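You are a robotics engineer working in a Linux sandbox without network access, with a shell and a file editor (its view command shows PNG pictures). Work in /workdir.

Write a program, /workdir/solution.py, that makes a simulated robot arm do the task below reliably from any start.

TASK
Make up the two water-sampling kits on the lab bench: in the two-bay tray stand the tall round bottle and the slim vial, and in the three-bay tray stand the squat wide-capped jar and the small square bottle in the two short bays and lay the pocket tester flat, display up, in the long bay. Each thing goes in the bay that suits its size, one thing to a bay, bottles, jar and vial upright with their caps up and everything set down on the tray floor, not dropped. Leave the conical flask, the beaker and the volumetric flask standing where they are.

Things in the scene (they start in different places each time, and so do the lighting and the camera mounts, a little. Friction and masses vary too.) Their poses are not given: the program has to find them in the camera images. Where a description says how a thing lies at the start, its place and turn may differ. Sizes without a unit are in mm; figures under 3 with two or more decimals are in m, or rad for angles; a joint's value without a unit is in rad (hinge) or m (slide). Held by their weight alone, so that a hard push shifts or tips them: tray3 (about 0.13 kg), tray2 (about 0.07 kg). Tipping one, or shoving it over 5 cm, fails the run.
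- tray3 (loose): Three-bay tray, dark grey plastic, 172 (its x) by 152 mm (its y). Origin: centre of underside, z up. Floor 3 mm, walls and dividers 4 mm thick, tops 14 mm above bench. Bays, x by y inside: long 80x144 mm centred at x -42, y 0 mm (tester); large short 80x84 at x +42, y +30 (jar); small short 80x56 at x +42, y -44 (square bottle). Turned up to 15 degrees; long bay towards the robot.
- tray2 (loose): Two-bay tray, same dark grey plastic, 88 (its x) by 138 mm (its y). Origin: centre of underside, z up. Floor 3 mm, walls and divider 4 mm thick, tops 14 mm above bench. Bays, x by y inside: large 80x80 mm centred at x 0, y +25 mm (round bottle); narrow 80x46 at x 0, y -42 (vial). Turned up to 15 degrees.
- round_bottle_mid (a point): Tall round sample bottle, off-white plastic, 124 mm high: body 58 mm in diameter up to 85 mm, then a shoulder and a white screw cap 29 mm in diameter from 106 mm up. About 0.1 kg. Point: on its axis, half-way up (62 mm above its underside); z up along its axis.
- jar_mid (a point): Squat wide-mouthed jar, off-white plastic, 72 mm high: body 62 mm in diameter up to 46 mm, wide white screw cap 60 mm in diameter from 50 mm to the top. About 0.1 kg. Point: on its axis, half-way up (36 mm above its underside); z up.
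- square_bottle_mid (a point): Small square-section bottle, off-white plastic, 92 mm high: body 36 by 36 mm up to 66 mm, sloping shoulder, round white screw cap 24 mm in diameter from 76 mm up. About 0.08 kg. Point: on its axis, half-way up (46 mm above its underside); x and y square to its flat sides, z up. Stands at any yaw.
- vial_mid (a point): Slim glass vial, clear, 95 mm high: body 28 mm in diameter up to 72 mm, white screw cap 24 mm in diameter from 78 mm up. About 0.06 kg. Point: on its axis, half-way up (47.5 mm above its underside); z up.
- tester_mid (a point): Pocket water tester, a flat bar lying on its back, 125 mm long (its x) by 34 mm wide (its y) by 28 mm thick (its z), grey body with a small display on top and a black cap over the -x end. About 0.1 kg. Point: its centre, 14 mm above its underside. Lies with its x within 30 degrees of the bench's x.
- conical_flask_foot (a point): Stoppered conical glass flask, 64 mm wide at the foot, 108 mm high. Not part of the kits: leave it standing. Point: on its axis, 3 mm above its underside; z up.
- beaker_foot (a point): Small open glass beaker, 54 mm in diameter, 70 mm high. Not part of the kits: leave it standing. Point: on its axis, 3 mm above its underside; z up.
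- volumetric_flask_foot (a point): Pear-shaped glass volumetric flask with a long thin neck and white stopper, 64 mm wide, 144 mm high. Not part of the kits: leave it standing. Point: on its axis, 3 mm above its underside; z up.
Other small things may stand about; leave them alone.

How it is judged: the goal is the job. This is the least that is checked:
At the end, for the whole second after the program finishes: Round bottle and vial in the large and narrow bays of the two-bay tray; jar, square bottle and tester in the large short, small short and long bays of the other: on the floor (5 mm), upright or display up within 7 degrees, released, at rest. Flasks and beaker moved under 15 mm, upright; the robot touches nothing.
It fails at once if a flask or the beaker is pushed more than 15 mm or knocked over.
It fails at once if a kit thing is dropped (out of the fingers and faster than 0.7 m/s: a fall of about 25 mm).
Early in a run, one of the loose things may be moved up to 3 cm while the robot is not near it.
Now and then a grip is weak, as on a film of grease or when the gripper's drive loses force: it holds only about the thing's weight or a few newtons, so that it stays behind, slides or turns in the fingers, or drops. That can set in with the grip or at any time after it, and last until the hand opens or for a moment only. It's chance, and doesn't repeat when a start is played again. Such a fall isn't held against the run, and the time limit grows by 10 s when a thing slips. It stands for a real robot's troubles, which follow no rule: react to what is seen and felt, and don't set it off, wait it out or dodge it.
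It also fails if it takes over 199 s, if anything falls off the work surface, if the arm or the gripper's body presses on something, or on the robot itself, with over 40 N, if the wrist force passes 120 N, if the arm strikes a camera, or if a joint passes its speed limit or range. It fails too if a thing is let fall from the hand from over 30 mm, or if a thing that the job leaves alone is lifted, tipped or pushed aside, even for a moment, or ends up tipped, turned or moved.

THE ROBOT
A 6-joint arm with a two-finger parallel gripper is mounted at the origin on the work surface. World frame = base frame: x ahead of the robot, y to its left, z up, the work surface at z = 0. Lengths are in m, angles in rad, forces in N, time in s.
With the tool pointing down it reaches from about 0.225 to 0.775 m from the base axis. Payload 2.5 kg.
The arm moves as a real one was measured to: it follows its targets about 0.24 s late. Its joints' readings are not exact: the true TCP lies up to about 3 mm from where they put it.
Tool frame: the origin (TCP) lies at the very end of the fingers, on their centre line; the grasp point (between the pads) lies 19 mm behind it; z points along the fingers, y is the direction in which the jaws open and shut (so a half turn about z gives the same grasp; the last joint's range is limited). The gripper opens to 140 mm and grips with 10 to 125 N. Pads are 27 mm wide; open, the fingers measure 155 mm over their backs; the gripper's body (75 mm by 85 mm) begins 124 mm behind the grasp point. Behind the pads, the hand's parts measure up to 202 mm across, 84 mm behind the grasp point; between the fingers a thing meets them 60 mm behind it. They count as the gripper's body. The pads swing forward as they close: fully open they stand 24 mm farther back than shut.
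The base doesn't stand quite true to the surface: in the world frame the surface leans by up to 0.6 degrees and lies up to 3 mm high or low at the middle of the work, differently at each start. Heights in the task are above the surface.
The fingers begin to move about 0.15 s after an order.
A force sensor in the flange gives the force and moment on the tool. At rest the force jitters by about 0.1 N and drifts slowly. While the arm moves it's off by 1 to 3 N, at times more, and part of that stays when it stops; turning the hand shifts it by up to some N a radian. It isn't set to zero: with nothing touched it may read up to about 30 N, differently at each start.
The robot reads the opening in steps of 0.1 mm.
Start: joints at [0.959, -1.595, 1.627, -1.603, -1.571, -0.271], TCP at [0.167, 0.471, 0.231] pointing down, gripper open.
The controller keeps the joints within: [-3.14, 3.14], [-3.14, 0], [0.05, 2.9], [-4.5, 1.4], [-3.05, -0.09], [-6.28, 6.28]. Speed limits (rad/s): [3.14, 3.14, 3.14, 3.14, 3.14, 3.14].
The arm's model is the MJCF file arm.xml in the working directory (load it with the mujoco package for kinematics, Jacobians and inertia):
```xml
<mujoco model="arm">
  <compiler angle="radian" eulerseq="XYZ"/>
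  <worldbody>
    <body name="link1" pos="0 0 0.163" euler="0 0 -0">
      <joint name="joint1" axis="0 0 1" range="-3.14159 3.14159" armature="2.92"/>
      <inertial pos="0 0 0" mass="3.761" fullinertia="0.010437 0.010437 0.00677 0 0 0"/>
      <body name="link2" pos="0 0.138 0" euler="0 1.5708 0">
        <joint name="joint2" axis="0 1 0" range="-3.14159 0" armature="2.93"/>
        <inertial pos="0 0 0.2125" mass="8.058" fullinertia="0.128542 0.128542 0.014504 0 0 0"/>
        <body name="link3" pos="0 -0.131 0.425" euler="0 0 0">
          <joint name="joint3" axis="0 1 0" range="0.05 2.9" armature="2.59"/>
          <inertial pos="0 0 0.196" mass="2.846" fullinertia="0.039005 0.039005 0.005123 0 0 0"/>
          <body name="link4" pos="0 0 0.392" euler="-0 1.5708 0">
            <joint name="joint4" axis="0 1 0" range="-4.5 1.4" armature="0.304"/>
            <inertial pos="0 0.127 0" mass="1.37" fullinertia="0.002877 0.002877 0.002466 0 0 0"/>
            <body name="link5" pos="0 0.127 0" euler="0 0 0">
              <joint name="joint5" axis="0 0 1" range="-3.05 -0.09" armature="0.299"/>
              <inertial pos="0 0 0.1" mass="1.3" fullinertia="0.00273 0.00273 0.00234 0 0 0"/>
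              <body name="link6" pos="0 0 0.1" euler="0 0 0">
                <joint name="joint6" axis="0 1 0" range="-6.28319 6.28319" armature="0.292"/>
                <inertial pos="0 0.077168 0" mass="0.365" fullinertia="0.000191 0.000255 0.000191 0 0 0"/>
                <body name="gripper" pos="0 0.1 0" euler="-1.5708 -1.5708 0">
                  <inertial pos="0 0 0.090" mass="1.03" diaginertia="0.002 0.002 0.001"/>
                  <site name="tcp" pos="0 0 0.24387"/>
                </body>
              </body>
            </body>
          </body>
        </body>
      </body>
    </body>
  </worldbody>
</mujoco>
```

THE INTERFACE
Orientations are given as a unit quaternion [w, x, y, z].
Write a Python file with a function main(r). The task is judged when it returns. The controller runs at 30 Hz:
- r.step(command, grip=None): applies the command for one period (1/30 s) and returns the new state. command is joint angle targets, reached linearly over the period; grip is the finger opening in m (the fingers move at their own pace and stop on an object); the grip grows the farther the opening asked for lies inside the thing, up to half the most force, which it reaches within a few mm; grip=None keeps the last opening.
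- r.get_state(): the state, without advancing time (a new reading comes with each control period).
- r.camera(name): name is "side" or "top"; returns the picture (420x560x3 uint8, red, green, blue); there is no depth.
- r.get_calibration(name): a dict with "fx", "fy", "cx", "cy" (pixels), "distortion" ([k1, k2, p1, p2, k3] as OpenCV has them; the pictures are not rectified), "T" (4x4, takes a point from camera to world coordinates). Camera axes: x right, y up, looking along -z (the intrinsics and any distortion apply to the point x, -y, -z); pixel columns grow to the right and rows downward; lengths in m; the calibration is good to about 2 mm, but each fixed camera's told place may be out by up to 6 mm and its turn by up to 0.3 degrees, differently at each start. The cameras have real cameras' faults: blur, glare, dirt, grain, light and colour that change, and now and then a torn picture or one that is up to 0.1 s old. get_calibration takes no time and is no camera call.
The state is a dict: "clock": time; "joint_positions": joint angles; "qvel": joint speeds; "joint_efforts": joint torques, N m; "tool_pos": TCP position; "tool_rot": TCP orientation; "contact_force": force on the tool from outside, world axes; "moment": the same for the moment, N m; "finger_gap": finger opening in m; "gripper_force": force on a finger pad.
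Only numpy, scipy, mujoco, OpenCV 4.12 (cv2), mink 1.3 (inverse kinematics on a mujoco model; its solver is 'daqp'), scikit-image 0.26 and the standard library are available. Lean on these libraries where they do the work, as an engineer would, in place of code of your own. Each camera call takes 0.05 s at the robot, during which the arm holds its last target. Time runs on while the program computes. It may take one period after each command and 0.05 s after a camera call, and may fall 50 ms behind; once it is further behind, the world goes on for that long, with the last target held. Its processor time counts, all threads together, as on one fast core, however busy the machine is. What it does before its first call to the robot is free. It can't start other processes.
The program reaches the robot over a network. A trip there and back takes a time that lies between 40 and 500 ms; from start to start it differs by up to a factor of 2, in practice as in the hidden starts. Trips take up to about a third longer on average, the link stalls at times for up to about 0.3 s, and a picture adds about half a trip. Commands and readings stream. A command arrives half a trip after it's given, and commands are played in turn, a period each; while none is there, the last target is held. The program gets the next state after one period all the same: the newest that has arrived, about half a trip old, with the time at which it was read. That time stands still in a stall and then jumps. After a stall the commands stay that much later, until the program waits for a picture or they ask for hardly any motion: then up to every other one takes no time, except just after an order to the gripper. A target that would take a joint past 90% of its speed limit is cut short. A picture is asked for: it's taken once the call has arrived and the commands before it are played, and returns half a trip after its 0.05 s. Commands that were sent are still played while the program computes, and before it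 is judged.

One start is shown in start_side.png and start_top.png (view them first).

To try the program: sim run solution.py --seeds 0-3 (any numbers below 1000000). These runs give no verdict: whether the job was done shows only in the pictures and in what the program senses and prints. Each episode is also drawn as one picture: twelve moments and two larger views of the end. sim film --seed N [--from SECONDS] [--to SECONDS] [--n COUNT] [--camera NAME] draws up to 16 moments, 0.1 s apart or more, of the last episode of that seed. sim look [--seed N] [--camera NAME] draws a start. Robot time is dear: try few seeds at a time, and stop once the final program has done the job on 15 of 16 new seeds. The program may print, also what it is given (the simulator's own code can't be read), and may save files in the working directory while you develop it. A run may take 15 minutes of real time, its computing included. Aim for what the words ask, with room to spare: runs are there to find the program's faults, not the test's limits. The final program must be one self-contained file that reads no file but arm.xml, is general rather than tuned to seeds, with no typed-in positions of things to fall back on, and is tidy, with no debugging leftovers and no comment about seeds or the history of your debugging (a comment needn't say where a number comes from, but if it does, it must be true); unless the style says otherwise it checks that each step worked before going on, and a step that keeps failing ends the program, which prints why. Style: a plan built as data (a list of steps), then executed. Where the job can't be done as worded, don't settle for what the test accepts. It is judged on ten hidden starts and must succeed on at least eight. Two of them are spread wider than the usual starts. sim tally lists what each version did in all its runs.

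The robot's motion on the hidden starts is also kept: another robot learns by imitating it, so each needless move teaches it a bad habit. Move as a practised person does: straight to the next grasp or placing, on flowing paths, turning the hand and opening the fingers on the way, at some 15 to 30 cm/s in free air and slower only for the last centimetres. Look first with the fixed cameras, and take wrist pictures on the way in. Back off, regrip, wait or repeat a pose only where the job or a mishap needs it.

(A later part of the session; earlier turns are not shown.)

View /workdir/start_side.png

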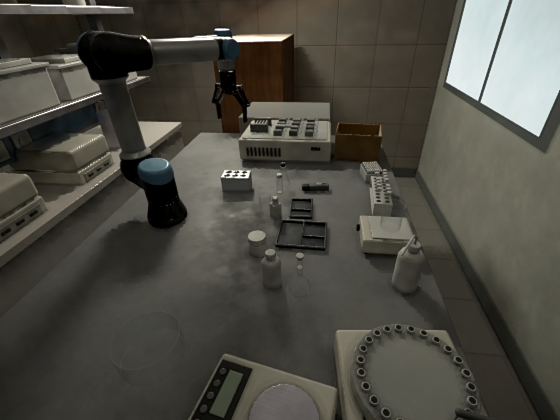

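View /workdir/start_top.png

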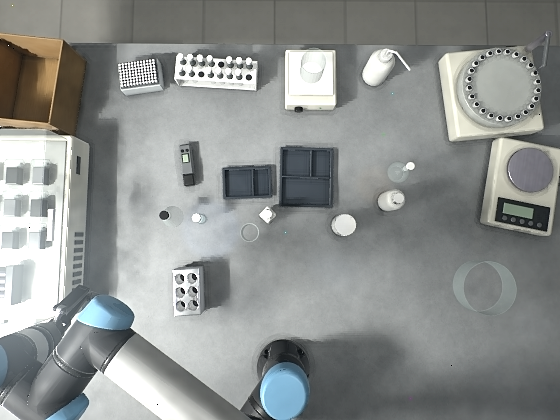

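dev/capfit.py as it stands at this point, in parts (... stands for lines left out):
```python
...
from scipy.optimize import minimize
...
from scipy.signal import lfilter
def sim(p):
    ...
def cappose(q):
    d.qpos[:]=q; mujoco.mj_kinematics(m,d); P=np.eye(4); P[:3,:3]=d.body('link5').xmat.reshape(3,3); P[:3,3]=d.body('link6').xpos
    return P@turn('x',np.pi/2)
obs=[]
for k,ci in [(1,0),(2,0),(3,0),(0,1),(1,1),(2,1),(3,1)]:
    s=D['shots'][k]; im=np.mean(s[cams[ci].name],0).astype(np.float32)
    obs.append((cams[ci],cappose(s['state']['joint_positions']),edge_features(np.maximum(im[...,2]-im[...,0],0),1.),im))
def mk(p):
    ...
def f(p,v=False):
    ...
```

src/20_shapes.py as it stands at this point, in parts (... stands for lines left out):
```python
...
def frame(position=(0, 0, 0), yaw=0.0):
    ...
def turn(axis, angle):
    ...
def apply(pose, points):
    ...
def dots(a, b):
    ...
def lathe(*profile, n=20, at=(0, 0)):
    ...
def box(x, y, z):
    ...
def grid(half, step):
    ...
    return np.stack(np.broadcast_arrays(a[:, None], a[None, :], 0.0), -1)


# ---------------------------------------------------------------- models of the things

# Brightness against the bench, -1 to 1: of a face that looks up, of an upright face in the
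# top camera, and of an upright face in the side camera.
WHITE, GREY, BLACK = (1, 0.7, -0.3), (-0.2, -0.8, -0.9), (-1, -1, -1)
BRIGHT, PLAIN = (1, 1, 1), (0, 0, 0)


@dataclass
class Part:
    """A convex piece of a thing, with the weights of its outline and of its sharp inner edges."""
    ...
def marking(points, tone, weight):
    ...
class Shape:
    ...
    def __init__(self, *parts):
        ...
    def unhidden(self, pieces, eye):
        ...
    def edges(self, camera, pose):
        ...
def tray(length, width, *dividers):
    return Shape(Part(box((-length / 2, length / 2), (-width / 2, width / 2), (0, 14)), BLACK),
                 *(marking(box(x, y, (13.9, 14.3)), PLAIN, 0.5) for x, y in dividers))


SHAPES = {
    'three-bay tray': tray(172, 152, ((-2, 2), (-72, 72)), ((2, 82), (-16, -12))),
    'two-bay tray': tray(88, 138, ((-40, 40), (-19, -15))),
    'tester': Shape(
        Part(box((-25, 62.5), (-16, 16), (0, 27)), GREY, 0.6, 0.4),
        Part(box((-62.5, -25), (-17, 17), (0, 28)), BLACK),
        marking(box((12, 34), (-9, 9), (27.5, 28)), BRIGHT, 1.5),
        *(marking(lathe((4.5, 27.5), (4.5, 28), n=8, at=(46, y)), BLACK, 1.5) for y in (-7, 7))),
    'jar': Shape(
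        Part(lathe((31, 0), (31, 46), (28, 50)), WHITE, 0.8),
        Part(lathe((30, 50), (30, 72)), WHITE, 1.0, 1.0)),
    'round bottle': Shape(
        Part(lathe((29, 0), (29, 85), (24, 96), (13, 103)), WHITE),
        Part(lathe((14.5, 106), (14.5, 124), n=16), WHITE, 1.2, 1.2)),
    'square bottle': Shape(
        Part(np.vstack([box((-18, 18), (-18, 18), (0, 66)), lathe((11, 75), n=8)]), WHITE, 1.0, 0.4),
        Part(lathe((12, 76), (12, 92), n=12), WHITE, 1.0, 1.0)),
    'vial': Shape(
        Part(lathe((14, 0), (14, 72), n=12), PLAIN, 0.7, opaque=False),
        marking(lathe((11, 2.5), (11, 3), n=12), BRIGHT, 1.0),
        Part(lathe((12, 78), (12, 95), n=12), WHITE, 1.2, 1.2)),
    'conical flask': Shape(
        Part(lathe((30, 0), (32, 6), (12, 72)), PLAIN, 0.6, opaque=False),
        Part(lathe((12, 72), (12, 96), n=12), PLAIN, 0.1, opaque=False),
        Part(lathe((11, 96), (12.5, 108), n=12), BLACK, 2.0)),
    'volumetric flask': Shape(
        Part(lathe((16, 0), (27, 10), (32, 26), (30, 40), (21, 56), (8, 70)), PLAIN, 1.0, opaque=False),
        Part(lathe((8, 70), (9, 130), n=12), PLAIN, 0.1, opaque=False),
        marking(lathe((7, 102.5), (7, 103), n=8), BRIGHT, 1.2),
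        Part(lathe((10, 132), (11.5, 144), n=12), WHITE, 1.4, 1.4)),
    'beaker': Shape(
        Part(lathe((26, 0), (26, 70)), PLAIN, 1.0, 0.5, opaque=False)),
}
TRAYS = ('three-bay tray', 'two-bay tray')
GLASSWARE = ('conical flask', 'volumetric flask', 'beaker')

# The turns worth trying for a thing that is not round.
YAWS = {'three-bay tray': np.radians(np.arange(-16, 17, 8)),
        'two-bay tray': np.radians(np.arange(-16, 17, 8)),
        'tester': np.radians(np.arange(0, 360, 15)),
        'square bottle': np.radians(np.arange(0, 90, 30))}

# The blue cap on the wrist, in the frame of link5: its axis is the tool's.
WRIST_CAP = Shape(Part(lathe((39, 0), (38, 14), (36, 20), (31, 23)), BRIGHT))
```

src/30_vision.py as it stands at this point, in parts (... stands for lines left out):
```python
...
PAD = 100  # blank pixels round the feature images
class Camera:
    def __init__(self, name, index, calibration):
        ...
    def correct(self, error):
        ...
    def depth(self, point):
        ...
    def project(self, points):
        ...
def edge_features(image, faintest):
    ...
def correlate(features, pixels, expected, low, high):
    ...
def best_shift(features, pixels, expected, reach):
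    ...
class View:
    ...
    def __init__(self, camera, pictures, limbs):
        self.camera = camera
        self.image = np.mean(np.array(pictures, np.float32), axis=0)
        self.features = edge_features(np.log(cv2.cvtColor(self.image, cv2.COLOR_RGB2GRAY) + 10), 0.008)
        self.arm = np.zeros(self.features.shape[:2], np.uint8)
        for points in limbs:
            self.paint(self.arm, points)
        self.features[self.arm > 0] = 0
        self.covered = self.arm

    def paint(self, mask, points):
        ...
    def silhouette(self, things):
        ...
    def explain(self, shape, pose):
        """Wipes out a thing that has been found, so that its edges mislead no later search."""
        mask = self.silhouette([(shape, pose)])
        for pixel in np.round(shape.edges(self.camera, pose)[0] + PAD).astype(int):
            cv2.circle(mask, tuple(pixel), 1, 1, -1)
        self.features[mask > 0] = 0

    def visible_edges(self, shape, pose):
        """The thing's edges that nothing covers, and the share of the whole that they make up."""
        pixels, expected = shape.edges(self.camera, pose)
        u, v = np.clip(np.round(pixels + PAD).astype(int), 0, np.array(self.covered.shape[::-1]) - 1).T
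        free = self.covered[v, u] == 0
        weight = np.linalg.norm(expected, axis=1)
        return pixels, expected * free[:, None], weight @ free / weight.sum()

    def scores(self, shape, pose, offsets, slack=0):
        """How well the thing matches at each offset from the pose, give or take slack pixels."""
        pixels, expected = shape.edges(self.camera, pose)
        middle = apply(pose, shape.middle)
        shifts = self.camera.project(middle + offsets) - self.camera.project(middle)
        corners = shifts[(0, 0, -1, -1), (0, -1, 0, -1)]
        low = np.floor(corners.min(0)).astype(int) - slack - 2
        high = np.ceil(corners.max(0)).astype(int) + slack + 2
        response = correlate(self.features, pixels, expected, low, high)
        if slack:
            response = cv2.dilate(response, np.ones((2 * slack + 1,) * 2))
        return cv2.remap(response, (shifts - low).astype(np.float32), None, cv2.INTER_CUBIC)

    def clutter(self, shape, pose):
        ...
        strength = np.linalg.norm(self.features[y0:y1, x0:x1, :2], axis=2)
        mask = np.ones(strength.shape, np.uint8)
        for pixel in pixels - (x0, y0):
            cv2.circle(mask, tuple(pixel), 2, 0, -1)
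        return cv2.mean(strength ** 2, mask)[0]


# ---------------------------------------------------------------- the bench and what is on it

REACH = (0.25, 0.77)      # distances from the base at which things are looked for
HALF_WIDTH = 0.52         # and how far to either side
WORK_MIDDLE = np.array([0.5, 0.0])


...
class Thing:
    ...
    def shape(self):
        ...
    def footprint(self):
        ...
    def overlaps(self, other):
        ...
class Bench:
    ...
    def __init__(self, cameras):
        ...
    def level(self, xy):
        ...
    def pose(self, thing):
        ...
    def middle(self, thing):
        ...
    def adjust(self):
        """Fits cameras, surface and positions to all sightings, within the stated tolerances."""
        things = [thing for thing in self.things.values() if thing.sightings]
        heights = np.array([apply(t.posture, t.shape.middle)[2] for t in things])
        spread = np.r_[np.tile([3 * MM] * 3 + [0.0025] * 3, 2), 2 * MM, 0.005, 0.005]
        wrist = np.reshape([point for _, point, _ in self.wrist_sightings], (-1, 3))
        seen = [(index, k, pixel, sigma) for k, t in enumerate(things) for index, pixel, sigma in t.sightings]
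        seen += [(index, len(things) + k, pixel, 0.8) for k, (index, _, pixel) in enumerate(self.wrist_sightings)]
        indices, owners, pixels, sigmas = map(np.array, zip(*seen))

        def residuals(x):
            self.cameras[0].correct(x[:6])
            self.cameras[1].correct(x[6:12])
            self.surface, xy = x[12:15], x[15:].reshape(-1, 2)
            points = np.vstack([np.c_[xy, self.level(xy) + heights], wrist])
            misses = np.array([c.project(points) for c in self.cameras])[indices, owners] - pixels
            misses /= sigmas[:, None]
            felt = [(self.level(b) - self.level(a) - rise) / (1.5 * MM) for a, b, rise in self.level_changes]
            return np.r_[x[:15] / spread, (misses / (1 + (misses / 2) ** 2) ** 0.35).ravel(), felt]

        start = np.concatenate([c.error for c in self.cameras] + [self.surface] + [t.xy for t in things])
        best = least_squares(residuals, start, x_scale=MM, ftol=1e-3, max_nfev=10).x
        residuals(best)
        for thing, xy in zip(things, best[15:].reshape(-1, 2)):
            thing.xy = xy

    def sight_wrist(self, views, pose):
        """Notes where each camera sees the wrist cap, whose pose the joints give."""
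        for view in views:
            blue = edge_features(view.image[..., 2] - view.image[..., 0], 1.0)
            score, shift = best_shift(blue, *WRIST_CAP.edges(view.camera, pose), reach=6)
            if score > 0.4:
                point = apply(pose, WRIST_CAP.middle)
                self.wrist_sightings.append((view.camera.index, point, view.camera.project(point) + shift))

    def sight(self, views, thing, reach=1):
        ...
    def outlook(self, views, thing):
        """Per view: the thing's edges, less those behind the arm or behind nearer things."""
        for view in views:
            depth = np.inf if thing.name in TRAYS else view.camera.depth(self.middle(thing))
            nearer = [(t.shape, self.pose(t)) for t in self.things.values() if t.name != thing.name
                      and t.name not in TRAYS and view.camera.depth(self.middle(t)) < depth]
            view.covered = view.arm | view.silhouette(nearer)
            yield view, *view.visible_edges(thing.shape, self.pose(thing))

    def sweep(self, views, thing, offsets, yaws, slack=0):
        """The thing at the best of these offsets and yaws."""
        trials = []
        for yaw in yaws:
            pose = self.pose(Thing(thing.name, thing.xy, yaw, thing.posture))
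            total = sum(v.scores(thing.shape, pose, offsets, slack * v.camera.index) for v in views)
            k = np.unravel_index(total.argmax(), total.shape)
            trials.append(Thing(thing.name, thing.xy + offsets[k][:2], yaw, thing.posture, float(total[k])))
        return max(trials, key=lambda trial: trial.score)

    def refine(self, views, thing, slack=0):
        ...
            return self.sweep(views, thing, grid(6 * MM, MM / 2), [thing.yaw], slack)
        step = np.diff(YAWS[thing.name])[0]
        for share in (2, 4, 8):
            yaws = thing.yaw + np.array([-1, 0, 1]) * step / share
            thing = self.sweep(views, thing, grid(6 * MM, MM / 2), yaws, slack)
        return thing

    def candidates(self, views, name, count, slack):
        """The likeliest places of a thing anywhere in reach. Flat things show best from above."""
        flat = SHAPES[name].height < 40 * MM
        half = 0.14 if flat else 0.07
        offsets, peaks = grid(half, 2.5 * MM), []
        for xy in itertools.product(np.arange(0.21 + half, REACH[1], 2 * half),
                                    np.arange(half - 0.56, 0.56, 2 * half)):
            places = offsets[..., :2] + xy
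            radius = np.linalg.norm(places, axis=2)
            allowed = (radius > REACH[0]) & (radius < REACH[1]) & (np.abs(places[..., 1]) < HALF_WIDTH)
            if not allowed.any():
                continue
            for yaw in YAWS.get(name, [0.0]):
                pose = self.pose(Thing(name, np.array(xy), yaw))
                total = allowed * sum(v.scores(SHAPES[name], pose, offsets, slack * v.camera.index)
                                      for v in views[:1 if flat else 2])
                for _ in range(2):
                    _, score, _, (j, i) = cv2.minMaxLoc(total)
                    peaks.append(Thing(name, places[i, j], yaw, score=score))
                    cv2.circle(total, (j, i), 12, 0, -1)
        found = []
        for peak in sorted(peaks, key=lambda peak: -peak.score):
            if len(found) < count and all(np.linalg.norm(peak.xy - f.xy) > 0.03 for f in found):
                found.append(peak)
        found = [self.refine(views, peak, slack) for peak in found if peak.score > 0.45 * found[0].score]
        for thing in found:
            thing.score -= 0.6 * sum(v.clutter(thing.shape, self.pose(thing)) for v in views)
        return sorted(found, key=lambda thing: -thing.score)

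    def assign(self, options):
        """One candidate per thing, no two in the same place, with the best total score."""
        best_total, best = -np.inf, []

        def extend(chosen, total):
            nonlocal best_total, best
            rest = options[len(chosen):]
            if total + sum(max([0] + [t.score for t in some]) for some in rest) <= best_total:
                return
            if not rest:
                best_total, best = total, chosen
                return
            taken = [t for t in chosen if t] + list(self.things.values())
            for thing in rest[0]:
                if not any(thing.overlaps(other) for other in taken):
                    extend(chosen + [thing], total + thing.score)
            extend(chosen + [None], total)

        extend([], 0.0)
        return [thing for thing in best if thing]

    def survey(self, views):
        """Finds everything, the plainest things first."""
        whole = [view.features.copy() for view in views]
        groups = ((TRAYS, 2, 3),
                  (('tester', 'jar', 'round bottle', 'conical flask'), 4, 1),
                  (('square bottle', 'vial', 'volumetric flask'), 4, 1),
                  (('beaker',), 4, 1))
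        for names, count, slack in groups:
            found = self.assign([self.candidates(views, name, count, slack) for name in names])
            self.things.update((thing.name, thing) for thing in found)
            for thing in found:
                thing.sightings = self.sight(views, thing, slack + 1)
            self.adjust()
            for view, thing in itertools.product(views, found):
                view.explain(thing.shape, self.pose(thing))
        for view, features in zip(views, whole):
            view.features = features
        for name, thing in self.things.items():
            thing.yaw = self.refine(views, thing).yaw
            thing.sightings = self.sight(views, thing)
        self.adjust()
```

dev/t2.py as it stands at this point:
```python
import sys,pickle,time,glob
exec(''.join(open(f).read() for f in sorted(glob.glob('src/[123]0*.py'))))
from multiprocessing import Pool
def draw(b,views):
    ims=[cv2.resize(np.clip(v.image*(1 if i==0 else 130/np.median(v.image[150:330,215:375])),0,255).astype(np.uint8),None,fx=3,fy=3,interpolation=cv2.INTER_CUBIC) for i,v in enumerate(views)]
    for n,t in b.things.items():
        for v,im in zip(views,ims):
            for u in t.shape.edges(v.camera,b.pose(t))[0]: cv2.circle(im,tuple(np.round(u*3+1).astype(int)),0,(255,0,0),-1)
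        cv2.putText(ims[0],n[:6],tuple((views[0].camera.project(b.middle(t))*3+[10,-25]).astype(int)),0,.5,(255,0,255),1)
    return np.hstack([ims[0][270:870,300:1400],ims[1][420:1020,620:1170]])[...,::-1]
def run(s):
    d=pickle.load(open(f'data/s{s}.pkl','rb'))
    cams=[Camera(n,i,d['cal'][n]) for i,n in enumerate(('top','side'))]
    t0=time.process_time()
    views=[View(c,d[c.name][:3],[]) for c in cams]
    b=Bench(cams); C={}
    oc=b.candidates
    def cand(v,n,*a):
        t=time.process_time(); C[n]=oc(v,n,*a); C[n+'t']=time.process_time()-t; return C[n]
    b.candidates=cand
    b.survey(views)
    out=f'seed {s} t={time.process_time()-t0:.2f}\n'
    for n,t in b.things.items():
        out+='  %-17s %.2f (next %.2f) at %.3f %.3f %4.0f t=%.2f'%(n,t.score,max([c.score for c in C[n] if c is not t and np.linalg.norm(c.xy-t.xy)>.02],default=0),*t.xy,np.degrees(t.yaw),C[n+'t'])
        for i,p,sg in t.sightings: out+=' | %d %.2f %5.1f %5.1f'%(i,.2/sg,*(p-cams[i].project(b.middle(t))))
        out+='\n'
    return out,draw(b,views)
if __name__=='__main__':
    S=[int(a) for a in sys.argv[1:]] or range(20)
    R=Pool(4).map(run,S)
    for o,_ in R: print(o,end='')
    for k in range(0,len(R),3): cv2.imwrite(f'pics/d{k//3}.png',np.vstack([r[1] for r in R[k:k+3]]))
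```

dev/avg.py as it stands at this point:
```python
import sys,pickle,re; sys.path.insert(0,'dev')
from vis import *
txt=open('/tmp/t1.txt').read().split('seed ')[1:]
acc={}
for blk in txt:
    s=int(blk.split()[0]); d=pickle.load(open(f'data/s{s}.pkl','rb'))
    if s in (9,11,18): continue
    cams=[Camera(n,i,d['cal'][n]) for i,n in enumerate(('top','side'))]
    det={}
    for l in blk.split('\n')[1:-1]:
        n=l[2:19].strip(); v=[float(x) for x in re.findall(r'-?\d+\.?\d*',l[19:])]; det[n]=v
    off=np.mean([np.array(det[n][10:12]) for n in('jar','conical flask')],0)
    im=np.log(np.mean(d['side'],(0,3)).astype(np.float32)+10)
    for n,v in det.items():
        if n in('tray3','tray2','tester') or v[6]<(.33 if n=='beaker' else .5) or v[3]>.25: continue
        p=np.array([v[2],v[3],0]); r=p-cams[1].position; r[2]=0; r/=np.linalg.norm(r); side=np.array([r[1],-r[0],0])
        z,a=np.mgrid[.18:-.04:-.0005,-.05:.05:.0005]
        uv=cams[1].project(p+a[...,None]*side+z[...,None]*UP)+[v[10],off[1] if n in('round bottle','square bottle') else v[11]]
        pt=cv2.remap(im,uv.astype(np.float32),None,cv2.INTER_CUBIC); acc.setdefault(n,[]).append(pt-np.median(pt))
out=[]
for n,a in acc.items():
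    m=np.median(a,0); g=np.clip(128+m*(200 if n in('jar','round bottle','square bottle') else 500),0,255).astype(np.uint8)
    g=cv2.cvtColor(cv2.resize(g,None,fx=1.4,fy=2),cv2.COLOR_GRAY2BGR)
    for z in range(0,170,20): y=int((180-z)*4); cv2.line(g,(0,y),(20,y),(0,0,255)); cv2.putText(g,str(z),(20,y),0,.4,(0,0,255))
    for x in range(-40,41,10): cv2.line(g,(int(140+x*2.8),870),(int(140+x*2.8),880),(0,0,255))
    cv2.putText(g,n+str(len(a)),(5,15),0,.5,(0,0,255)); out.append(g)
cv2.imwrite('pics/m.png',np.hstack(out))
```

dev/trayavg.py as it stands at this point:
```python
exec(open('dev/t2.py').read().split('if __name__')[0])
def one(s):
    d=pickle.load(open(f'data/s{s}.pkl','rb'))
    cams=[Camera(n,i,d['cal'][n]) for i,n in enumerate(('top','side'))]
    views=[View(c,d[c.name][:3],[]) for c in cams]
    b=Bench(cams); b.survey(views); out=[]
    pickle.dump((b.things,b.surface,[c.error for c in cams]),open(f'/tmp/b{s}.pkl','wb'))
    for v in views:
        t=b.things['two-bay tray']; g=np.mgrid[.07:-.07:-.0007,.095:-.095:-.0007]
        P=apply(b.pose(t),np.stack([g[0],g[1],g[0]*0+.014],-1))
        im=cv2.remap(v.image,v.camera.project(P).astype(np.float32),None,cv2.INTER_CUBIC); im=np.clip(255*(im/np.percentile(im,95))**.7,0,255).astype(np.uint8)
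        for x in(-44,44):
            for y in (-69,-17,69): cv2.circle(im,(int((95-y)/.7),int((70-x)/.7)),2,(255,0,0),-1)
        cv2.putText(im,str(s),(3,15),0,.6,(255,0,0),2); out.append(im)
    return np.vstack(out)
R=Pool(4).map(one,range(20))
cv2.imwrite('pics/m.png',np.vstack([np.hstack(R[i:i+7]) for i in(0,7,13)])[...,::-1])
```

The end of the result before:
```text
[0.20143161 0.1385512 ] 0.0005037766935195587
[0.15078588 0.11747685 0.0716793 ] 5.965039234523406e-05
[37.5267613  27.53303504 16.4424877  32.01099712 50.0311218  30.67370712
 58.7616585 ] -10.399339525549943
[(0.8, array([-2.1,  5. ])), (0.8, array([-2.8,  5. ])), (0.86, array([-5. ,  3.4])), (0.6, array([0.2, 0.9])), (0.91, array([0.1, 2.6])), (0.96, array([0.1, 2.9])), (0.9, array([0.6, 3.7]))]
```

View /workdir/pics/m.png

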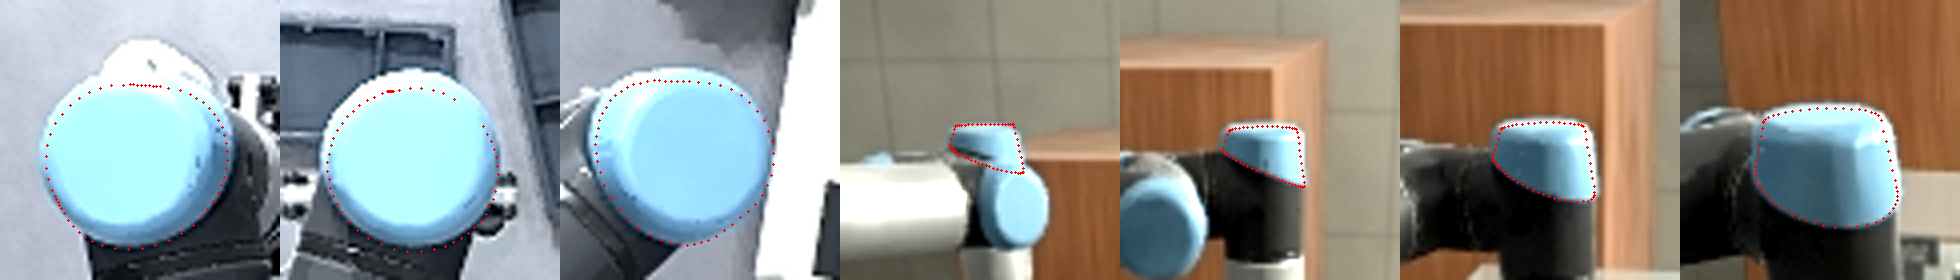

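```bash
cd /workdir; export OMP_NUM_THREADS=1 OPENBLAS_NUM_THREADS=1; sed -i 's/edge_features(np.maximum(im\[...,2\]-im\[...,0\],0),1.)/edge_features(im[...,2].copy(),2.)/' dev/capfit.py; python dev/capfit.py
```

View /workdir/pics/m.png

```text
[0.20143161 0.1385512 ] 0.0005037766935195587
[0.15078588 0.11747685 0.0716793 ] 5.965039234523406e-05
[38.27539227 23.34111282 16.19911122 34.61039542 49.60980721 30.72264095
 57.40937236] -9.582806802657169
[(0.66, array([-1.8,  2.3])), (0.83, array([-3.9,  1.9])), (0.78, array([-5.8,  0.9])), (0.43, array([0.2, 0.4])), (0.89, array([0.2, 0.9])), (0.9, array([0.1, 1.1])), (0.82, array([0.8, 1.7]))]
```

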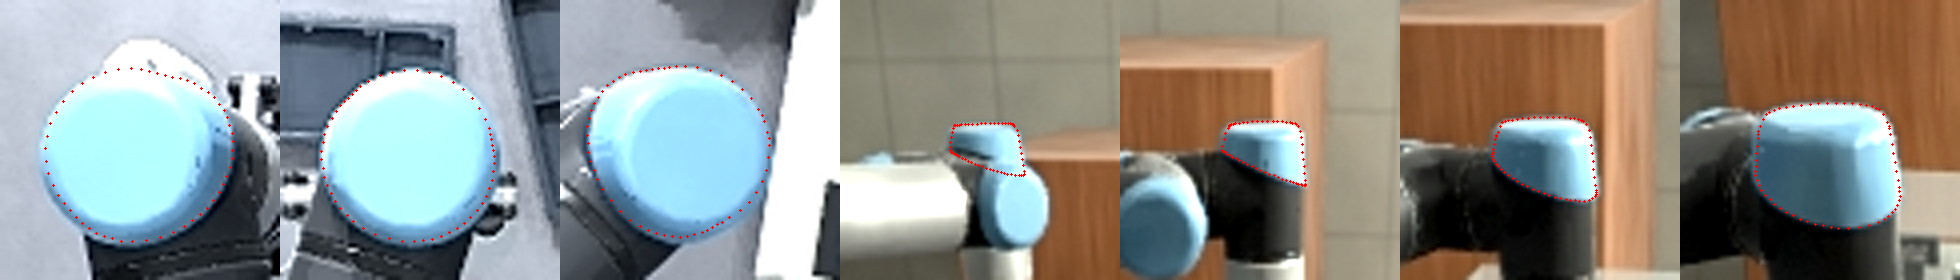

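```bash
cd /workdir; export OMP_NUM_THREADS=1 OPENBLAS_NUM_THREADS=1; python - <<'E'
s=open('src/20_shapes.py').read()
a=s.index('def tray('); b=s.index("    'tester': Shape(")
s=s[:a]+'''def tray(length, width, *bays):
    """A tray with bays (x, y, length, width). Its contact shadow makes it look 3.5 mm larger."""
    x, y = length / 2 + 3.5, width / 2 + 3.5
    return Shape(Part(box((-x, x), (-y, y), (0, 14)), BLACK),
                 *(marking(box((cx - a / 2, cx + a / 2), (cy - b / 2, cy + b / 2), (13.9, 14.3)), BLACK, 0.8)
                   for cx, cy, a, b in bays))


# Where each kit thing goes: the tray, and the bay's centre and size in it.
BAYS = {'tester': ('three-bay tray', (-42, 0, 80, 144)),
        'jar': ('three-bay tray', (42, 30, 80, 84)),
        'square bottle': ('three-bay tray', (42, -44, 80, 56)),
        'round bottle': ('two-bay tray', (0, 25, 80, 80)),
        'vial': ('two-bay tray', (0, -42, 80, 46))}
FLOOR = 3 * MM

SHAPES = {
    'three-bay tray': tray(172, 152, *(bay for name, bay in BAYS.values() if name == 'three-bay tray')),
    'two-bay tray': tray(88, 138, *(bay for name, bay in BAYS.values() if name == 'two-bay tray')),
'''+s[b:]
a=s.index('# The turns worth')
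s=s[:a]+'''# The turns worth trying for a thing that is not round.
YAWS = {'three-bay tray': np.radians(np.arange(-12, 13, 8)),
        'two-bay tray': np.radians(np.arange(-12, 13, 8)),
        'tester': np.radians(np.arange(0, 360, 15)),
        'square bottle': np.radians(np.arange(0, 90, 22.5))}

# Round stand-ins that find a thing at any turn, and where on the thing's x axis they sit.
PROBES = {
    'tester': (Shape(Part(lathe((20, 0), (20, 28), n=12), BLACK)), -44 * MM),
    'square bottle': (Shape(Part(lathe((21, 0), (21, 66), (11, 75), n=12), WHITE),
                            SHAPES['square bottle'].parts[1]), 0.0)}

# The blue cap on the wrist, about the tool's axis from link6's origin. Its rim is cut aslant.
WRIST_CAP = Shape(Part(np.vstack([lathe((38.5, 24)) @ [[1, 0, 0], [0, 1, -0.4], [0, 0, 1]],
                                  lathe((35.5, 49), (31, 57))]), BRIGHT))


'''
open('src/20_shapes.py','w').write(s)

s=open('src/30_vision.py').read()
s=s.replace('''        self.covered = self.arm

''','''        glare = cv2.copyMakeBorder(np.uint8(self.image.min(2) > 249), PAD, PAD, PAD, PAD, cv2.BORDER_CONSTANT)
        self.blind = cv2.blur(np.float32(glare | self.arm), (21, 21))

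''')
s=s.replace('''    def visible_edges(self, shape, pose):
        """The thing's edges that nothing covers, and the share of the whole that they make up."""
        pixels, expected = shape.edges(self.camera, pose)
        u, v = np.clip(np.round(pixels + PAD).astype(int), 0, np.array(self.covered.shape[::-1]) - 1).T
        free = self.covered[v, u] == 0
''','''    def lookup(self, image, pixels):
        return cv2.remap(image, np.float32(pixels + PAD), None, cv2.INTER_NEAREST)

    def visible_edges(self, shape, pose, nearer):
        """The thing's edges that nothing covers, and the share of the whole that they make up."""
        pixels, expected = shape.edges(self.camera, pose)
        free = self.lookup(self.arm | self.silhouette(nearer), pixels[None])[0] == 0
''')
s=s.replace('''        """How well the thing matches at each offset from the pose, give or take slack pixels."""''','''        """At each offset from the pose: the match, give or take slack pixels, and how blind the view is."""''')
s=s.replace('''        shifts = self.camera.project(middle + offsets) - self.camera.project(middle)
''','''        places = self.camera.project(middle + offsets)
        shifts = places - self.camera.project(middle)
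''')
s=s.replace('''        return cv2.remap(response, (shifts - low).astype(np.float32), None, cv2.INTER_CUBIC)
''','''        return (cv2.remap(response, np.float32(shifts - low), None, cv2.INTER_CUBIC),
                self.lookup(self.blind, places))
''')
s=s.replace('''# ---------------------------------------------------------------- the bench and''','''def evidence(views, shape, pose, offsets, slack):
    """The cameras' scores added up. Where one is blind the other counts for more."""
    if len(views) == 1:
        return views[0].scores(shape, pose, offsets)[0]
    top, top_blind = views[0].scores(shape, pose, offsets)
    side, side_blind = views[1].scores(shape, pose, offsets, slack)
    return top * (1 + 0.7 * side_blind) + side * (1 + 0.7 * top_blind)


# ---------------------------------------------------------------- the bench and''')
s=s.replace('''            blue = edge_features(view.image[..., 2] - view.image[..., 0], 1.0)
            score, shift = best_shift(blue, *WRIST_CAP.edges(view.camera, pose), reach=6)
            if score > 0.4:
                point = apply(pose, WRIST_CAP.middle)
                self.wrist_sightings.append((view.camera.index, point, view.camera.project(point) + shift))
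''','''            blue = edge_features(view.image[..., 2], 2.0)
            score, shift = best_shift(blue, *WRIST_CAP.edges(view.camera, pose), reach=8)
            if score > 0.35:
                point = apply(pose, UP * 45 * MM)
                self.wrist_sightings.append((point, (view.camera.index, view.camera.project(point) + shift,
                                                     0.45 / score ** 2)))
''')
s=s.replace('''[point for _, point, _ in self.wrist_sightings]''','''[point for point, _ in self.wrist_sightings]''')
s=s.replace('''        seen = [(index, k, pixel, sigma) for k, t in enumerate(things) for index, pixel, sigma in t.sightings]
        seen += [(index, len(things) + k, pixel, 0.8) for k, (index, _, pixel) in enumerate(self.wrist_sightings)]
        indices, owners, pixels, sigmas''','''        seen = [(k, *sighting) for k, thing in enumerate(things) for sighting in thing.sightings]
        seen += [(len(things) + k, *sighting) for k, (_, sighting) in enumerate(self.wrist_sightings)]
        owners, indices, pixels, sigmas''')
s=s.replace('''            view.covered = view.arm | view.silhouette(nearer)
            yield view, *view.visible_edges(thing.shape, self.pose(thing))''','''            yield view, *view.visible_edges(thing.shape, self.pose(thing), nearer)''')
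s=s.replace('''total = sum(v.scores(thing.shape, pose, offsets, slack * v.camera.index) for v in views)''','''total = evidence(views, thing.shape, pose, offsets, slack)''')
a=s.index('    def candidates('); b=s.index('    def assign(')
s=s[:a]+'''    def peaks(self, views, shape, postures, half, count, slack):
        """The best-matching places anywhere in reach, as (score, xy, index of the posture)."""
        offsets, peaks, best = grid(half, 2.5 * MM), [], []
        for xy in itertools.product(np.arange(0.21 + half, REACH[1], 2 * half),
                                    np.arange(half - 0.56, 0.56, 2 * half)):
            places = offsets[..., :2] + xy
            radius = np.linalg.norm(places, axis=2)
            allowed = (radius > REACH[0]) & (radius < REACH[1]) & (np.abs(places[..., 1]) < HALF_WIDTH)
            for k, posture in enumerate(postures if allowed.any() else ()):
                pose = frame((*xy, self.level(np.array(xy)))) @ posture
                total = allowed * evidence(views, shape, pose, offsets, slack)
                for _ in range(2):
                    _, score, _, (j, i) = cv2.minMaxLoc(total)
                    peaks.append((score, places[i, j], k))
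                    cv2.circle(total, (j, i), 12, 0, -1)
        for score, xy, k in sorted(peaks, key=lambda peak: -peak[0]):
            if all(np.linalg.norm(xy - other) > 0.03 and score > 0.45 * top for top, other, _ in best):
                best.append((score, xy, k))
        return best[:count]

    def candidates(self, views, name, slack=1):
        """The likeliest places of a standing thing, best first."""
        if name in TRAYS:
            turns = [frame(yaw=yaw) for yaw in YAWS[name]]
            rough = [Thing(name, xy, YAWS[name][k])
                     for _, xy, k in self.peaks(views[:1], SHAPES[name], turns, 0.14, 2, slack)]
        elif name in PROBES:
            probe, ahead = PROBES[name]
            rough = [max((self.sweep(views, Thing(name, xy - ahead * frame(yaw=yaw)[:2, 0]), grid(6 * MM, MM),
                                     [yaw], slack) for yaw in YAWS[name]), key=lambda thing: thing.score)
                     for _, xy, _ in self.peaks(views, probe, [frame()], 0.07, 5, slack)]
        else:
            rough = [Thing(name, xy) for _, xy, _ in self.peaks(views, SHAPES[name], [frame()], 0.07, 5, slack)]
        found = [self.refine(views, thing, slack) for thing in rough]
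        for thing in found:
            thing.score -= 0.6 * sum(view.clutter(thing.shape, self.pose(thing)) for view in views)
        return sorted(found, key=lambda thing: -thing.score)

'''+s[b:]
s=s.replace('''        groups = ((TRAYS, 2, 3),
                  (('tester', 'jar', 'round bottle', 'conical flask'), 4, 1),
                  (('square bottle', 'vial', 'volumetric flask'), 4, 1),
                  (('beaker',), 4, 1))
        for names, count, slack in groups:
            found = self.assign([self.candidates(views, name, count, slack) for name in names])
''','''        for names in (TRAYS, ('jar', 'round bottle', 'conical flask'), ('tester',),
                      ('square bottle', 'vial', 'volumetric flask'), ('beaker',)):
            slack = 3 if names == TRAYS else 1
            found = self.assign([self.candidates(views, name, slack) for name in names])
''')
open('src/30_vision.py','w').write(s)
E
python dev/t2.py > /tmp/t2.txt; grep seed /tmp/t2.txt | tr '\n' ' '; echo; awk '/^seed/{s=$2} !/^seed/{print s, $0}' /tmp/t2.txt | python -c "
import sys,re
for l in sys.stdin:
    m=re.search(r'(-?[\d.]+) \(next (-?[\d.]+)',l); r=[abs(float(x)) for p in re.findall(r'\| \d [\d.]+ +(\S+) +(\S+)',l) for x in p]
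    if float(m[1])<.45 or float(m[1])-float(m[2])<.1 or max(r,default=9)>1: print(l,end='')
"
```

```text
seed 0 t=4.21 seed 1 t=4.21 seed 2 t=4.22 seed 3 t=4.21 seed 4 t=4.22 seed 5 t=4.15 seed 6 t=4.12 seed 7 t=4.24 seed 8 t=4.24 seed 9 t=4.43 seed 10 t=4.43 seed 11 t=4.48 seed 12 t=4.45 seed 13 t=4.08 seed 14 t=4.27 seed 15 t=4.25 seed 16 t=4.45 seed 17 t=4.66 seed 18 t=4.44 seed 19 t=4.49 
0   tester            0.41 (next 0.28) at 0.555 0.436   -2 t=0.94 | 0 0.52   0.0   0.1 | 1 0.34   0.5  -0.3
0   square bottle     0.53 (next 0.48) at 0.465 0.383   76 t=0.30 | 0 0.49  -0.0  -0.1 | 1 0.42  -0.2  -0.0
2   round bottle      0.81 (next 0.83) at 0.570 -0.283    0 t=0.26 | 0 0.68  -0.1  -0.1 | 1 0.47  -0.5   0.2
2   square bottle     0.74 (next 0.64) at 0.462 0.253   76 t=0.36 | 0 0.51  -0.0  -0.0 | 1 0.47  -0.1   0.1
2   beaker            0.44 (next 0.22) at 0.419 0.089    0 t=0.22 | 0 0.41   0.0   0.1 | 1 0.17   0.5  -0.4
3   tester            0.21 (next 0.23) at 0.294 -0.333   75 t=0.98 | 1 0.21  -0.0  -0.0
3   square bottle     0.61 (next 0.63) at 0.562 0.094   39 t=0.41 | 0 0.60  -0.0  -0.1 | 1 0.42  -0.4  -0.0
4   tester            0.42 (next 0.09) at 0.517 -0.245  341 t=1.01 | 0 0.48   0.0   0.1 | 1 0.25   0.3  -0.2
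4   beaker            0.60 (next 0.20) at 0.425 0.289    0 t=0.22 | 0 0.62   0.0  -0.0 | 1 0.25   0.0  -2.0
5   volumetric flask  0.36 (next 0.34) at 0.587 0.395    0 t=0.26 | 1 0.29   0.0   0.0
6   round bottle      0.52 (next 0.59) at 0.363 0.239    0 t=0.25 | 0 0.40   0.0   0.0 | 1 0.40   0.1  -0.0
6   square bottle     0.44 (next 0.60) at 0.428 0.170   59 t=0.36 | 0 0.66  -0.0  -0.0
8   beaker            0.42 (next 0.28) at 0.422 -0.084    0 t=0.23 | 0 0.32   0.2  -0.1 | 1 0.35  -0.1  -0.5
10   tester            0.40 (next 0.34) at 0.515 -0.264  204 t=1.06 | 0 0.46   0.1   0.0 | 1 0.36   0.1  -0.3
11   square bottle     0.44 (next 0.41) at 0.544 0.284    0 t=0.54 | 1 0.46  -0.0  -0.0
11   vial              0.51 (next 0.34) at 0.526 -0.316    0 t=0.23
12   volumetric flask  0.51 (next 0.44) at 0.532 0.411    0 t=0.26 | 0 0.43  -0.0   0.0 | 1 0.34   0.1   0.2
12   beaker            0.43 (next 0.28) at 0.364 0.137    0 t=0.23 | 0 0.52  -0.0   0.0
15   beaker            0.48 (next 0.42) at 0.400 0.101    0 t=0.23 | 0 0.46  -0.0   0.0
16   volumetric flask  0.52 (next 0.45) at 0.581 -0.393    0 t=0.27 | 0 0.57  -0.1   0.1 | 1 0.60   0.1   0.1
17   beaker            0.46 (next 0.39) at 0.409 -0.097    0 t=0.24 | 0 0.58  -0.0   0.0 | 1 0.19   0.1   0.3
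18   tester            0.31 (next 0.25) at 0.529 0.223   39 t=0.97 | 0 0.25   0.1   0.5 | 1 0.23   1.2  -0.2
18   square bottle     0.50 (next 0.41) at 0.448 0.351   48 t=0.45 | 1 0.43   0.0  -0.0
18   beaker            0.32 (next 0.54) at 0.260 0.275    0 t=0.25 | 0 0.24   0.3   0.0 | 1 0.28   0.0  -1.0
19   beaker            0.55 (next 0.47) at 0.496 -0.207    0 t=0.25 | 0 0.54   0.1  -0.0 | 1 0.27  -0.1  -1.3
```

```bash
cd /workdir; export OMP_NUM_THREADS=1 OPENBLAS_NUM_THREADS=1; cat > dev/testeravg.py <<'E'
exec(open('dev/t2.py').read().split('if __name__')[0])
def one(s):
    d=pickle.load(open(f'data/s{s}.pkl','rb'))
    cams=[Camera(n,i,d['cal'][n]) for i,n in enumerate(('top','side'))]
    views=[View(c,d[c.name][:3],[]) for c in cams]
    b=Bench(cams); b.things,b.surface,e=pickle.load(open(f'/tmp/b{s}.pkl','rb'))
    for c,x in zip(cams,e): c.correct(x)
    t=b.things['tester']
    if s==18: t=b.sweep(views[:1],Thing('tester',np.array([.49,.47])),grid(.04,.001),np.radians(np.arange(170,200,2))); print(t)
    v=views[0]; g=np.mgrid[.04:-.04:-.0005,-.085:.085:.0005]
    P=apply(b.pose(t),np.stack([g[1],g[0],g[0]*0+.028],-1))
    im=cv2.remap(v.image,v.camera.project(P).astype(np.float32),None,cv2.INTER_CUBIC)
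    return np.clip(im,0,255)
R=Pool(4).map(one,range(20)); R+=[np.mean(R,0)]*4
cv2.imwrite('pics/m.png',np.vstack([np.hstack(R[i:i+4]) for i in range(0,24,4)])[...,::-1].astype(np.uint8))
E
python dev/testeravg.py
```

View /workdir/pics/m.png

```text
Thing(name='tester', xy=array([0.505, 0.455]), yaw=np.float64(3.2114058236695664), posture=array([[ 1., -0.,  0.,  0.],
       [ 0.,  1.,  0.,  0.],
       [ 0.,  0.,  1.,  0.],
       [ 0.,  0.,  0.,  1.]]), score=0.3008159399032593, sightings=[])
```

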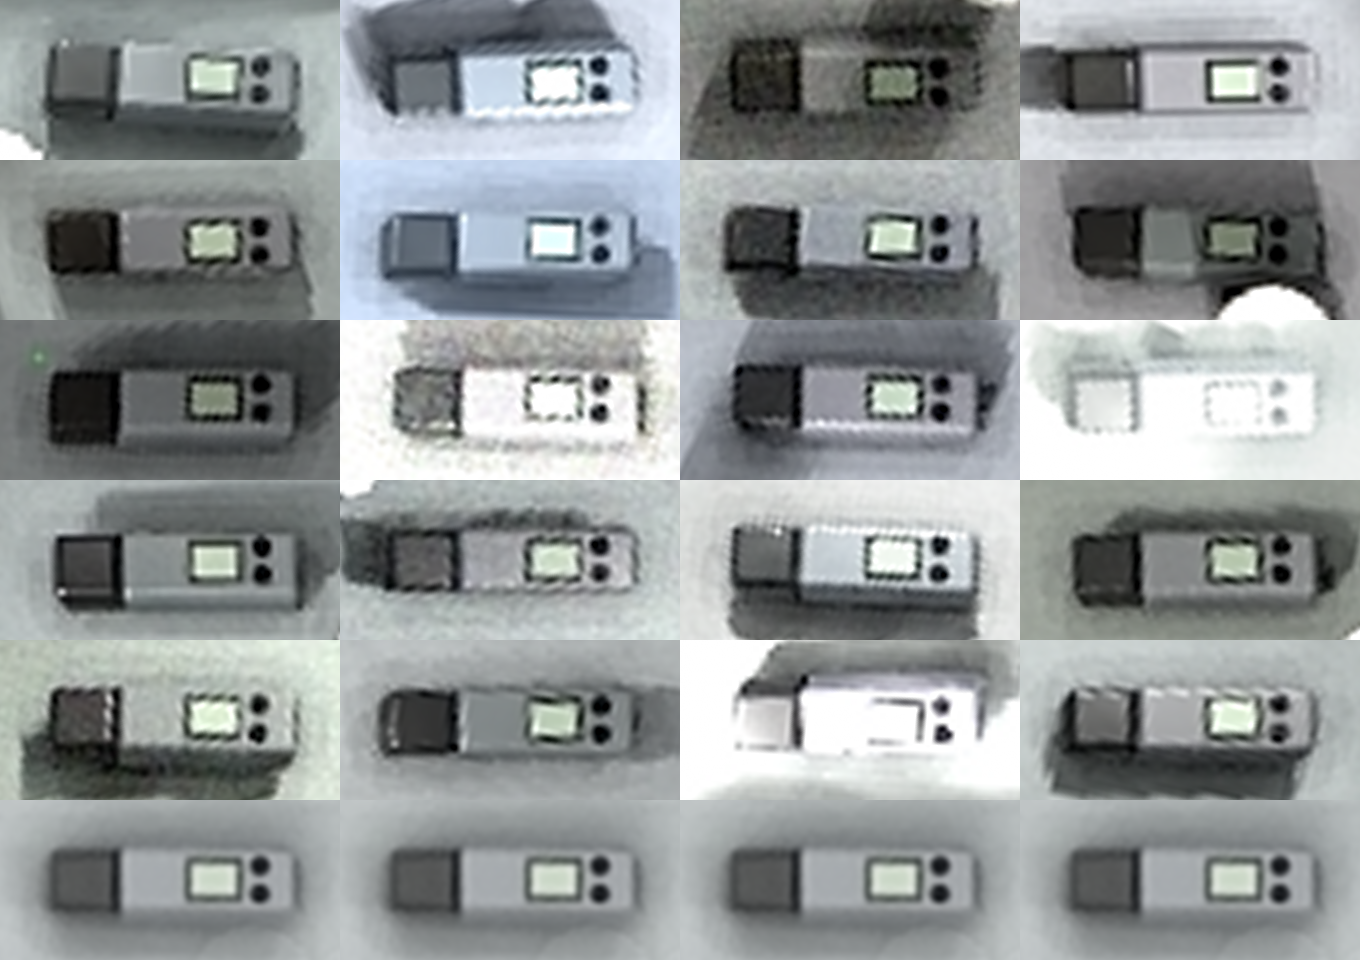

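```bash
cd /workdir; export OMP_NUM_THREADS=1 OPENBLAS_NUM_THREADS=1; python - <<'E'
s=open('src/20_shapes.py').read()
s=s.replace("(-0.2, -0.8, -0.9)","(0.3, -0.6, -0.9)")
s=s.replace('''        Part(box((-25, 62.5), (-16, 16), (0, 27)), GREY, 0.6, 0.4),
        Part(box((-62.5, -25), (-17, 17), (0, 28)), BLACK),
        marking(box((12, 34), (-9, 9), (27.5, 28)), BRIGHT, 1.5),
        *(marking(lathe((4.5, 27.5), (4.5, 28), n=8, at=(46, y)), BLACK, 1.5) for y in (-7, 7))),
''','''        Part(box((-25, 61.5), (-15, 15), (0, 27)), GREY, 0.5, 0.6),
        Part(box((-62.5, -24), (-17, 17), (0, 28)), BLACK),
        *TESTER_PANEL),
''')
s=s.replace('''SHAPES = {
''','''TESTER_PANEL = (marking(box((11, 33), (-8.5, 8.5), (27.5, 28)), BRIGHT, 1.5),
                marking(box((7.5, 36.5), (-12, 12), (27.5, 28)), BLACK, 0.7),
                *(marking(lathe((4.5, 27.5), (4.5, 28), n=8, at=(45, y)), BLACK, 1.5) for y in (-7, 7)))

SHAPES = {
''')
a=s.index('# The turns worth'); b=s.index('# The blue cap')
s=s[:a]+'''# The turns worth trying for a thing that is not round.
YAWS = {'three-bay tray': np.radians(np.arange(-12, 13, 8)),
        'two-bay tray': np.radians(np.arange(-12, 13, 8)),
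        'tester': np.radians(np.arange(0, 360, 22.5)),
        'square bottle': np.radians(np.arange(0, 90, 30))}

# Stand-ins for the first, rough search, which care less about the turn.
PROBES = {'tester': Shape(*TESTER_PANEL, marking(box((-50, -24), (-15, 15), (27.5, 28)), BLACK, 0.4)),
          'square bottle': Shape(Part(lathe((21, 0), (21, 66), (11, 75), n=12), WHITE),
                                 SHAPES['square bottle'].parts[1])}

'''+s[b:]
open('src/20_shapes.py','w').write(s)
s=open('src/30_vision.py').read()
a=s.index('    def candidates('); b=s.index('    def survey(')
s=s[:a]+'''    def candidates(self, views, name, slack):
        """The likeliest places of a standing thing. Flat things show best from above."""
        probe = PROBES.get(name, SHAPES[name])
        if probe.height < 40 * MM:
            turns = [frame(yaw=yaw) for yaw in YAWS[name]]
            rough = [Thing(name, xy, YAWS[name][k])
                     for _, xy, k in self.peaks(views[:1], probe, turns, 0.14, 3, slack)]
        else:
            rough = [self.sweep(views, Thing(name, xy), grid(6 * MM, MM), YAWS.get(name, [0.0]), slack)
                     for _, xy, _ in self.peaks(views, probe, [frame()], 0.07, 5, slack)]
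        return [self.refine(views, thing, slack) for thing in rough]

    def choose(self, views, candidates, slack):
        """Takes the best candidate, wipes it from the views, and so on until each thing has one."""
        chosen = []
        while candidates := [c for c in candidates if c.name not in self.things
                             and not any(c.overlaps(thing) for thing in self.things.values())]:
            for thing in candidates:
                pose = self.pose(thing)
                thing.score = (evidence(views, thing.shape, pose, grid(0, MM), slack).item()
                               - 0.6 * sum(view.clutter(thing.shape, pose) for view in views))
            best = max(candidates, key=lambda thing: thing.score)
            best.sightings = self.sight(views, best, slack + 1)
            self.things[best.name] = best
            chosen.append(best)
            for view in views:
                view.explain(best.shape, self.pose(best))
        return chosen

'''+s[b:]
a=s.index('            found = self.assign('); b=s.index('        for view, features in zip(views, whole)')
s=s[:a]+'''            self.choose(views, [c for name in names for c in self.candidates(views, name, slack)], slack)
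            self.adjust()
'''+s[b:]
s=s.replace("        chosen = []\n","").replace("            chosen.append(best)\n","").replace("        return chosen\n","")
s=s.replace('''        mask = self.silhouette([(shape, pose)])
        for pixel in np.round(shape.edges(self.camera, pose)[0] + PAD).astype(int):
            cv2.circle(mask, tuple(pixel), 1, 1, -1)''','''        mask = self.silhouette([(shape, pose)])
        for pixel in np.round(shape.edges(self.camera, pose)[0] + PAD).astype(int):
            cv2.circle(mask, tuple(pixel), 2, 1, -1)''')
open('src/30_vision.py','w').write(s)
E
cat > dev/summ.sh <<'E'
python dev/t2.py "$@" > /tmp/t2.txt; grep seed /tmp/t2.txt | tr '\n' ' '; echo; awk '/^seed/{s=$2} !/^seed/{print s, $0}' /tmp/t2.txt | python -c "
import sys,re
for l in sys.stdin:
    m=re.search(r'(-?[\d.]+) \(next (-?[\d.]+)',l); r=[abs(float(x)) for p in re.findall(r'\| \d [\d.]+ +(\S+) +(\S+)',l) for x in p]
    if float(m[1])<.45 or float(m[1])-float(m[2])<.1 or max(r,default=9)>1 or 'tester' in l: print(l,end='')
"
E
bash dev/summ.sh
```

```text
seed 0 t=4.39 seed 1 t=4.71 seed 2 t=4.53 seed 3 t=4.43 seed 4 t=4.36 seed 5 t=4.43 seed 6 t=4.42 seed 7 t=4.53 seed 8 t=4.36 seed 9 t=4.57 seed 10 t=4.56 seed 11 t=4.58 seed 12 t=4.46 seed 13 t=4.29 seed 14 t=4.58 seed 15 t=4.58 seed 16 t=4.57 seed 17 t=4.48 seed 18 t=4.79 seed 19 t=4.54 
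0   tester            0.36 (next -0.06) at 0.555 0.437   -3 t=0.91 | 0 0.49  -0.0   0.1 | 1 0.36   0.4   0.0
0   square bottle     0.55 (next 0.48) at 0.465 0.383  -15 t=0.30 | 0 0.49   0.0  -0.1 | 1 0.42  -0.2  -0.1
1   tester            0.58 (next -0.01) at 0.657 0.263   70 t=0.97 | 0 0.50  -0.0   0.1 | 1 0.33   0.6   0.1
2   round bottle      0.76 (next 0.82) at 0.570 -0.283    0 t=0.27 | 0 0.68  -0.1  -0.1 | 1 0.47  -0.5   0.2
2   tester            0.52 (next 0.03) at 0.540 -0.387   25 t=0.87 | 0 0.47   0.1   0.1 | 1 0.50   0.1  -0.1
2   beaker            0.43 (next 0.22) at 0.419 0.089    0 t=0.23 | 0 0.40   0.0   0.0 | 1 0.18   0.4  -0.4
3   tester            0.15 (next 0.01) at 0.502 0.369   90 t=0.88 | 0 0.49   0.0   0.0
3   square bottle     0.59 (next 0.63) at 0.562 0.095   41 t=0.38 | 0 0.60  -0.0  -0.1 | 1 0.42  -0.4  -0.0
4   tester            0.32 (next 0.00) at 0.517 -0.245  340 t=0.82 | 0 0.45   0.0   0.1 | 1 0.21   0.4  -0.0
4   beaker            0.62 (next 0.20) at 0.425 0.289    0 t=0.23 | 0 0.62   0.0  -0.0 | 1 0.25   0.0  -2.0
5   tester            0.44 (next 0.18) at 0.606 -0.366  273 t=0.89 | 0 0.49  -0.1   0.2 | 1 0.38   0.2   0.2
5   volumetric flask  0.35 (next 0.35) at 0.587 0.395    0 t=0.26 | 1 0.29  -0.0  -0.0
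6   round bottle      0.51 (next 0.57) at 0.363 0.239    0 t=0.25 | 0 0.40   0.0   0.0 | 1 0.40   0.1  -0.0
6   tester            0.50 (next 0.26) at 0.563 0.304   11 t=0.92 | 0 0.46  -0.1   0.1 | 1 0.39   0.1   0.5
6   square bottle     0.45 (next 0.60) at 0.428 0.170   56 t=0.34 | 0 0.66   0.0  -0.0
7   tester            0.54 (next -0.09) at 0.537 -0.420  169 t=0.90 | 0 0.44   0.0  -0.0 | 1 0.51  -0.0  -0.0
8   tester            0.60 (next -0.11) at 0.616 -0.354  236 t=0.92 | 0 0.46  -0.0   0.1 | 1 0.43   0.1   0.0
8   beaker            0.40 (next 0.41) at 0.422 -0.083    0 t=0.23 | 0 0.32   0.3  -0.1 | 1 0.35  -0.1  -0.6
9   tester            0.66 (next 0.13) at 0.498 -0.371  160 t=0.90 | 0 0.42  -0.1   0.0 | 1 0.51   0.0   0.1
9   square bottle     0.49 (next 0.39) at 0.404 -0.259   22 t=0.43 | 0 0.39   0.0   0.1 | 1 0.45   0.1  -0.0
9   beaker            0.49 (next 0.48) at 0.425 0.011    0 t=0.23 | 1 0.30   0.0  -0.0
10   tester            0.34 (next 0.27) at 0.514 -0.265  205 t=0.90 | 0 0.46   0.1   0.0 | 1 0.32   0.1  -0.4
11   tester            0.33 (next 0.04) at 0.489 0.450  118 t=0.89 | 0 0.44   0.0   0.0 | 1 0.18   0.1  -0.2
11   square bottle     0.27 (next 0.57) at 0.543 0.283   26 t=0.42 | 1 0.41  -0.0  -0.0
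12   tester            0.52 (next 0.13) at 0.490 -0.471  177 t=0.87 | 0 0.47  -0.2   0.2 | 1 0.51   0.1   0.2
12   beaker            0.41 (next 0.26) at 0.364 0.137    0 t=0.23 | 0 0.52   0.0  -0.0
13   tester            0.59 (next 0.19) at 0.502 0.386   73 t=0.88 | 0 0.53   0.0   0.1 | 1 0.39   0.3  -0.0
13   vial              0.75 (next 0.65) at 0.433 0.309    0 t=0.21 | 0 0.68   0.0   0.0 | 1 0.44   0.0  -0.1
14   tester            0.57 (next -0.01) at 0.501 0.329  329 t=0.91 | 0 0.46  -0.0   0.2 | 1 0.35   0.5   0.1
15   tester            0.56 (next 0.18) at 0.509 -0.398  191 t=0.93 | 0 0.49  -0.1   0.1 | 1 0.47   0.0   0.2
15   beaker            0.46 (next 0.43) at 0.400 0.101    0 t=0.25 | 0 0.46  -0.0   0.0
16   round bottle      0.31 (next 0.25) at 0.399 0.138    0 t=0.32 | 0 0.49   0.0   0.0 | 1 0.28   0.1  -0.1
16   tester            0.51 (next 0.02) at 0.494 0.433  343 t=0.91 | 0 0.48  -0.1   0.1 | 1 0.38   0.4   0.6
16   volumetric flask  0.51 (next 0.45) at 0.581 -0.393    0 t=0.27 | 0 0.57  -0.1   0.1 | 1 0.60   0.1   0.1
17   tester            0.62 (next 0.38) at 0.617 -0.341  281 t=0.90 | 0 0.49  -0.1   0.0 | 1 0.48   0.0   0.1
18   tester            0.11 (next -0.18) at 0.501 0.456  186 t=0.90 | 0 0.34   0.0   0.0
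18   square bottle     0.37 (next 0.22) at 0.448 0.352   53 t=0.43 | 1 0.42  -0.0  -0.0
18   beaker            0.34 (next 0.26) at 0.260 0.275    0 t=0.24 | 0 0.24   0.3   0.1 | 1 0.28   0.1  -1.0
19   tester            0.57 (next -0.11) at 0.569 0.369   14 t=0.95 | 0 0.48  -0.0   0.1 | 1 0.38   0.4   0.1
19   beaker            0.56 (next 0.45) at 0.496 -0.207    0 t=0.24 | 0 0.54   0.1  -0.0 | 1 0.27  -0.1  -1.3
```

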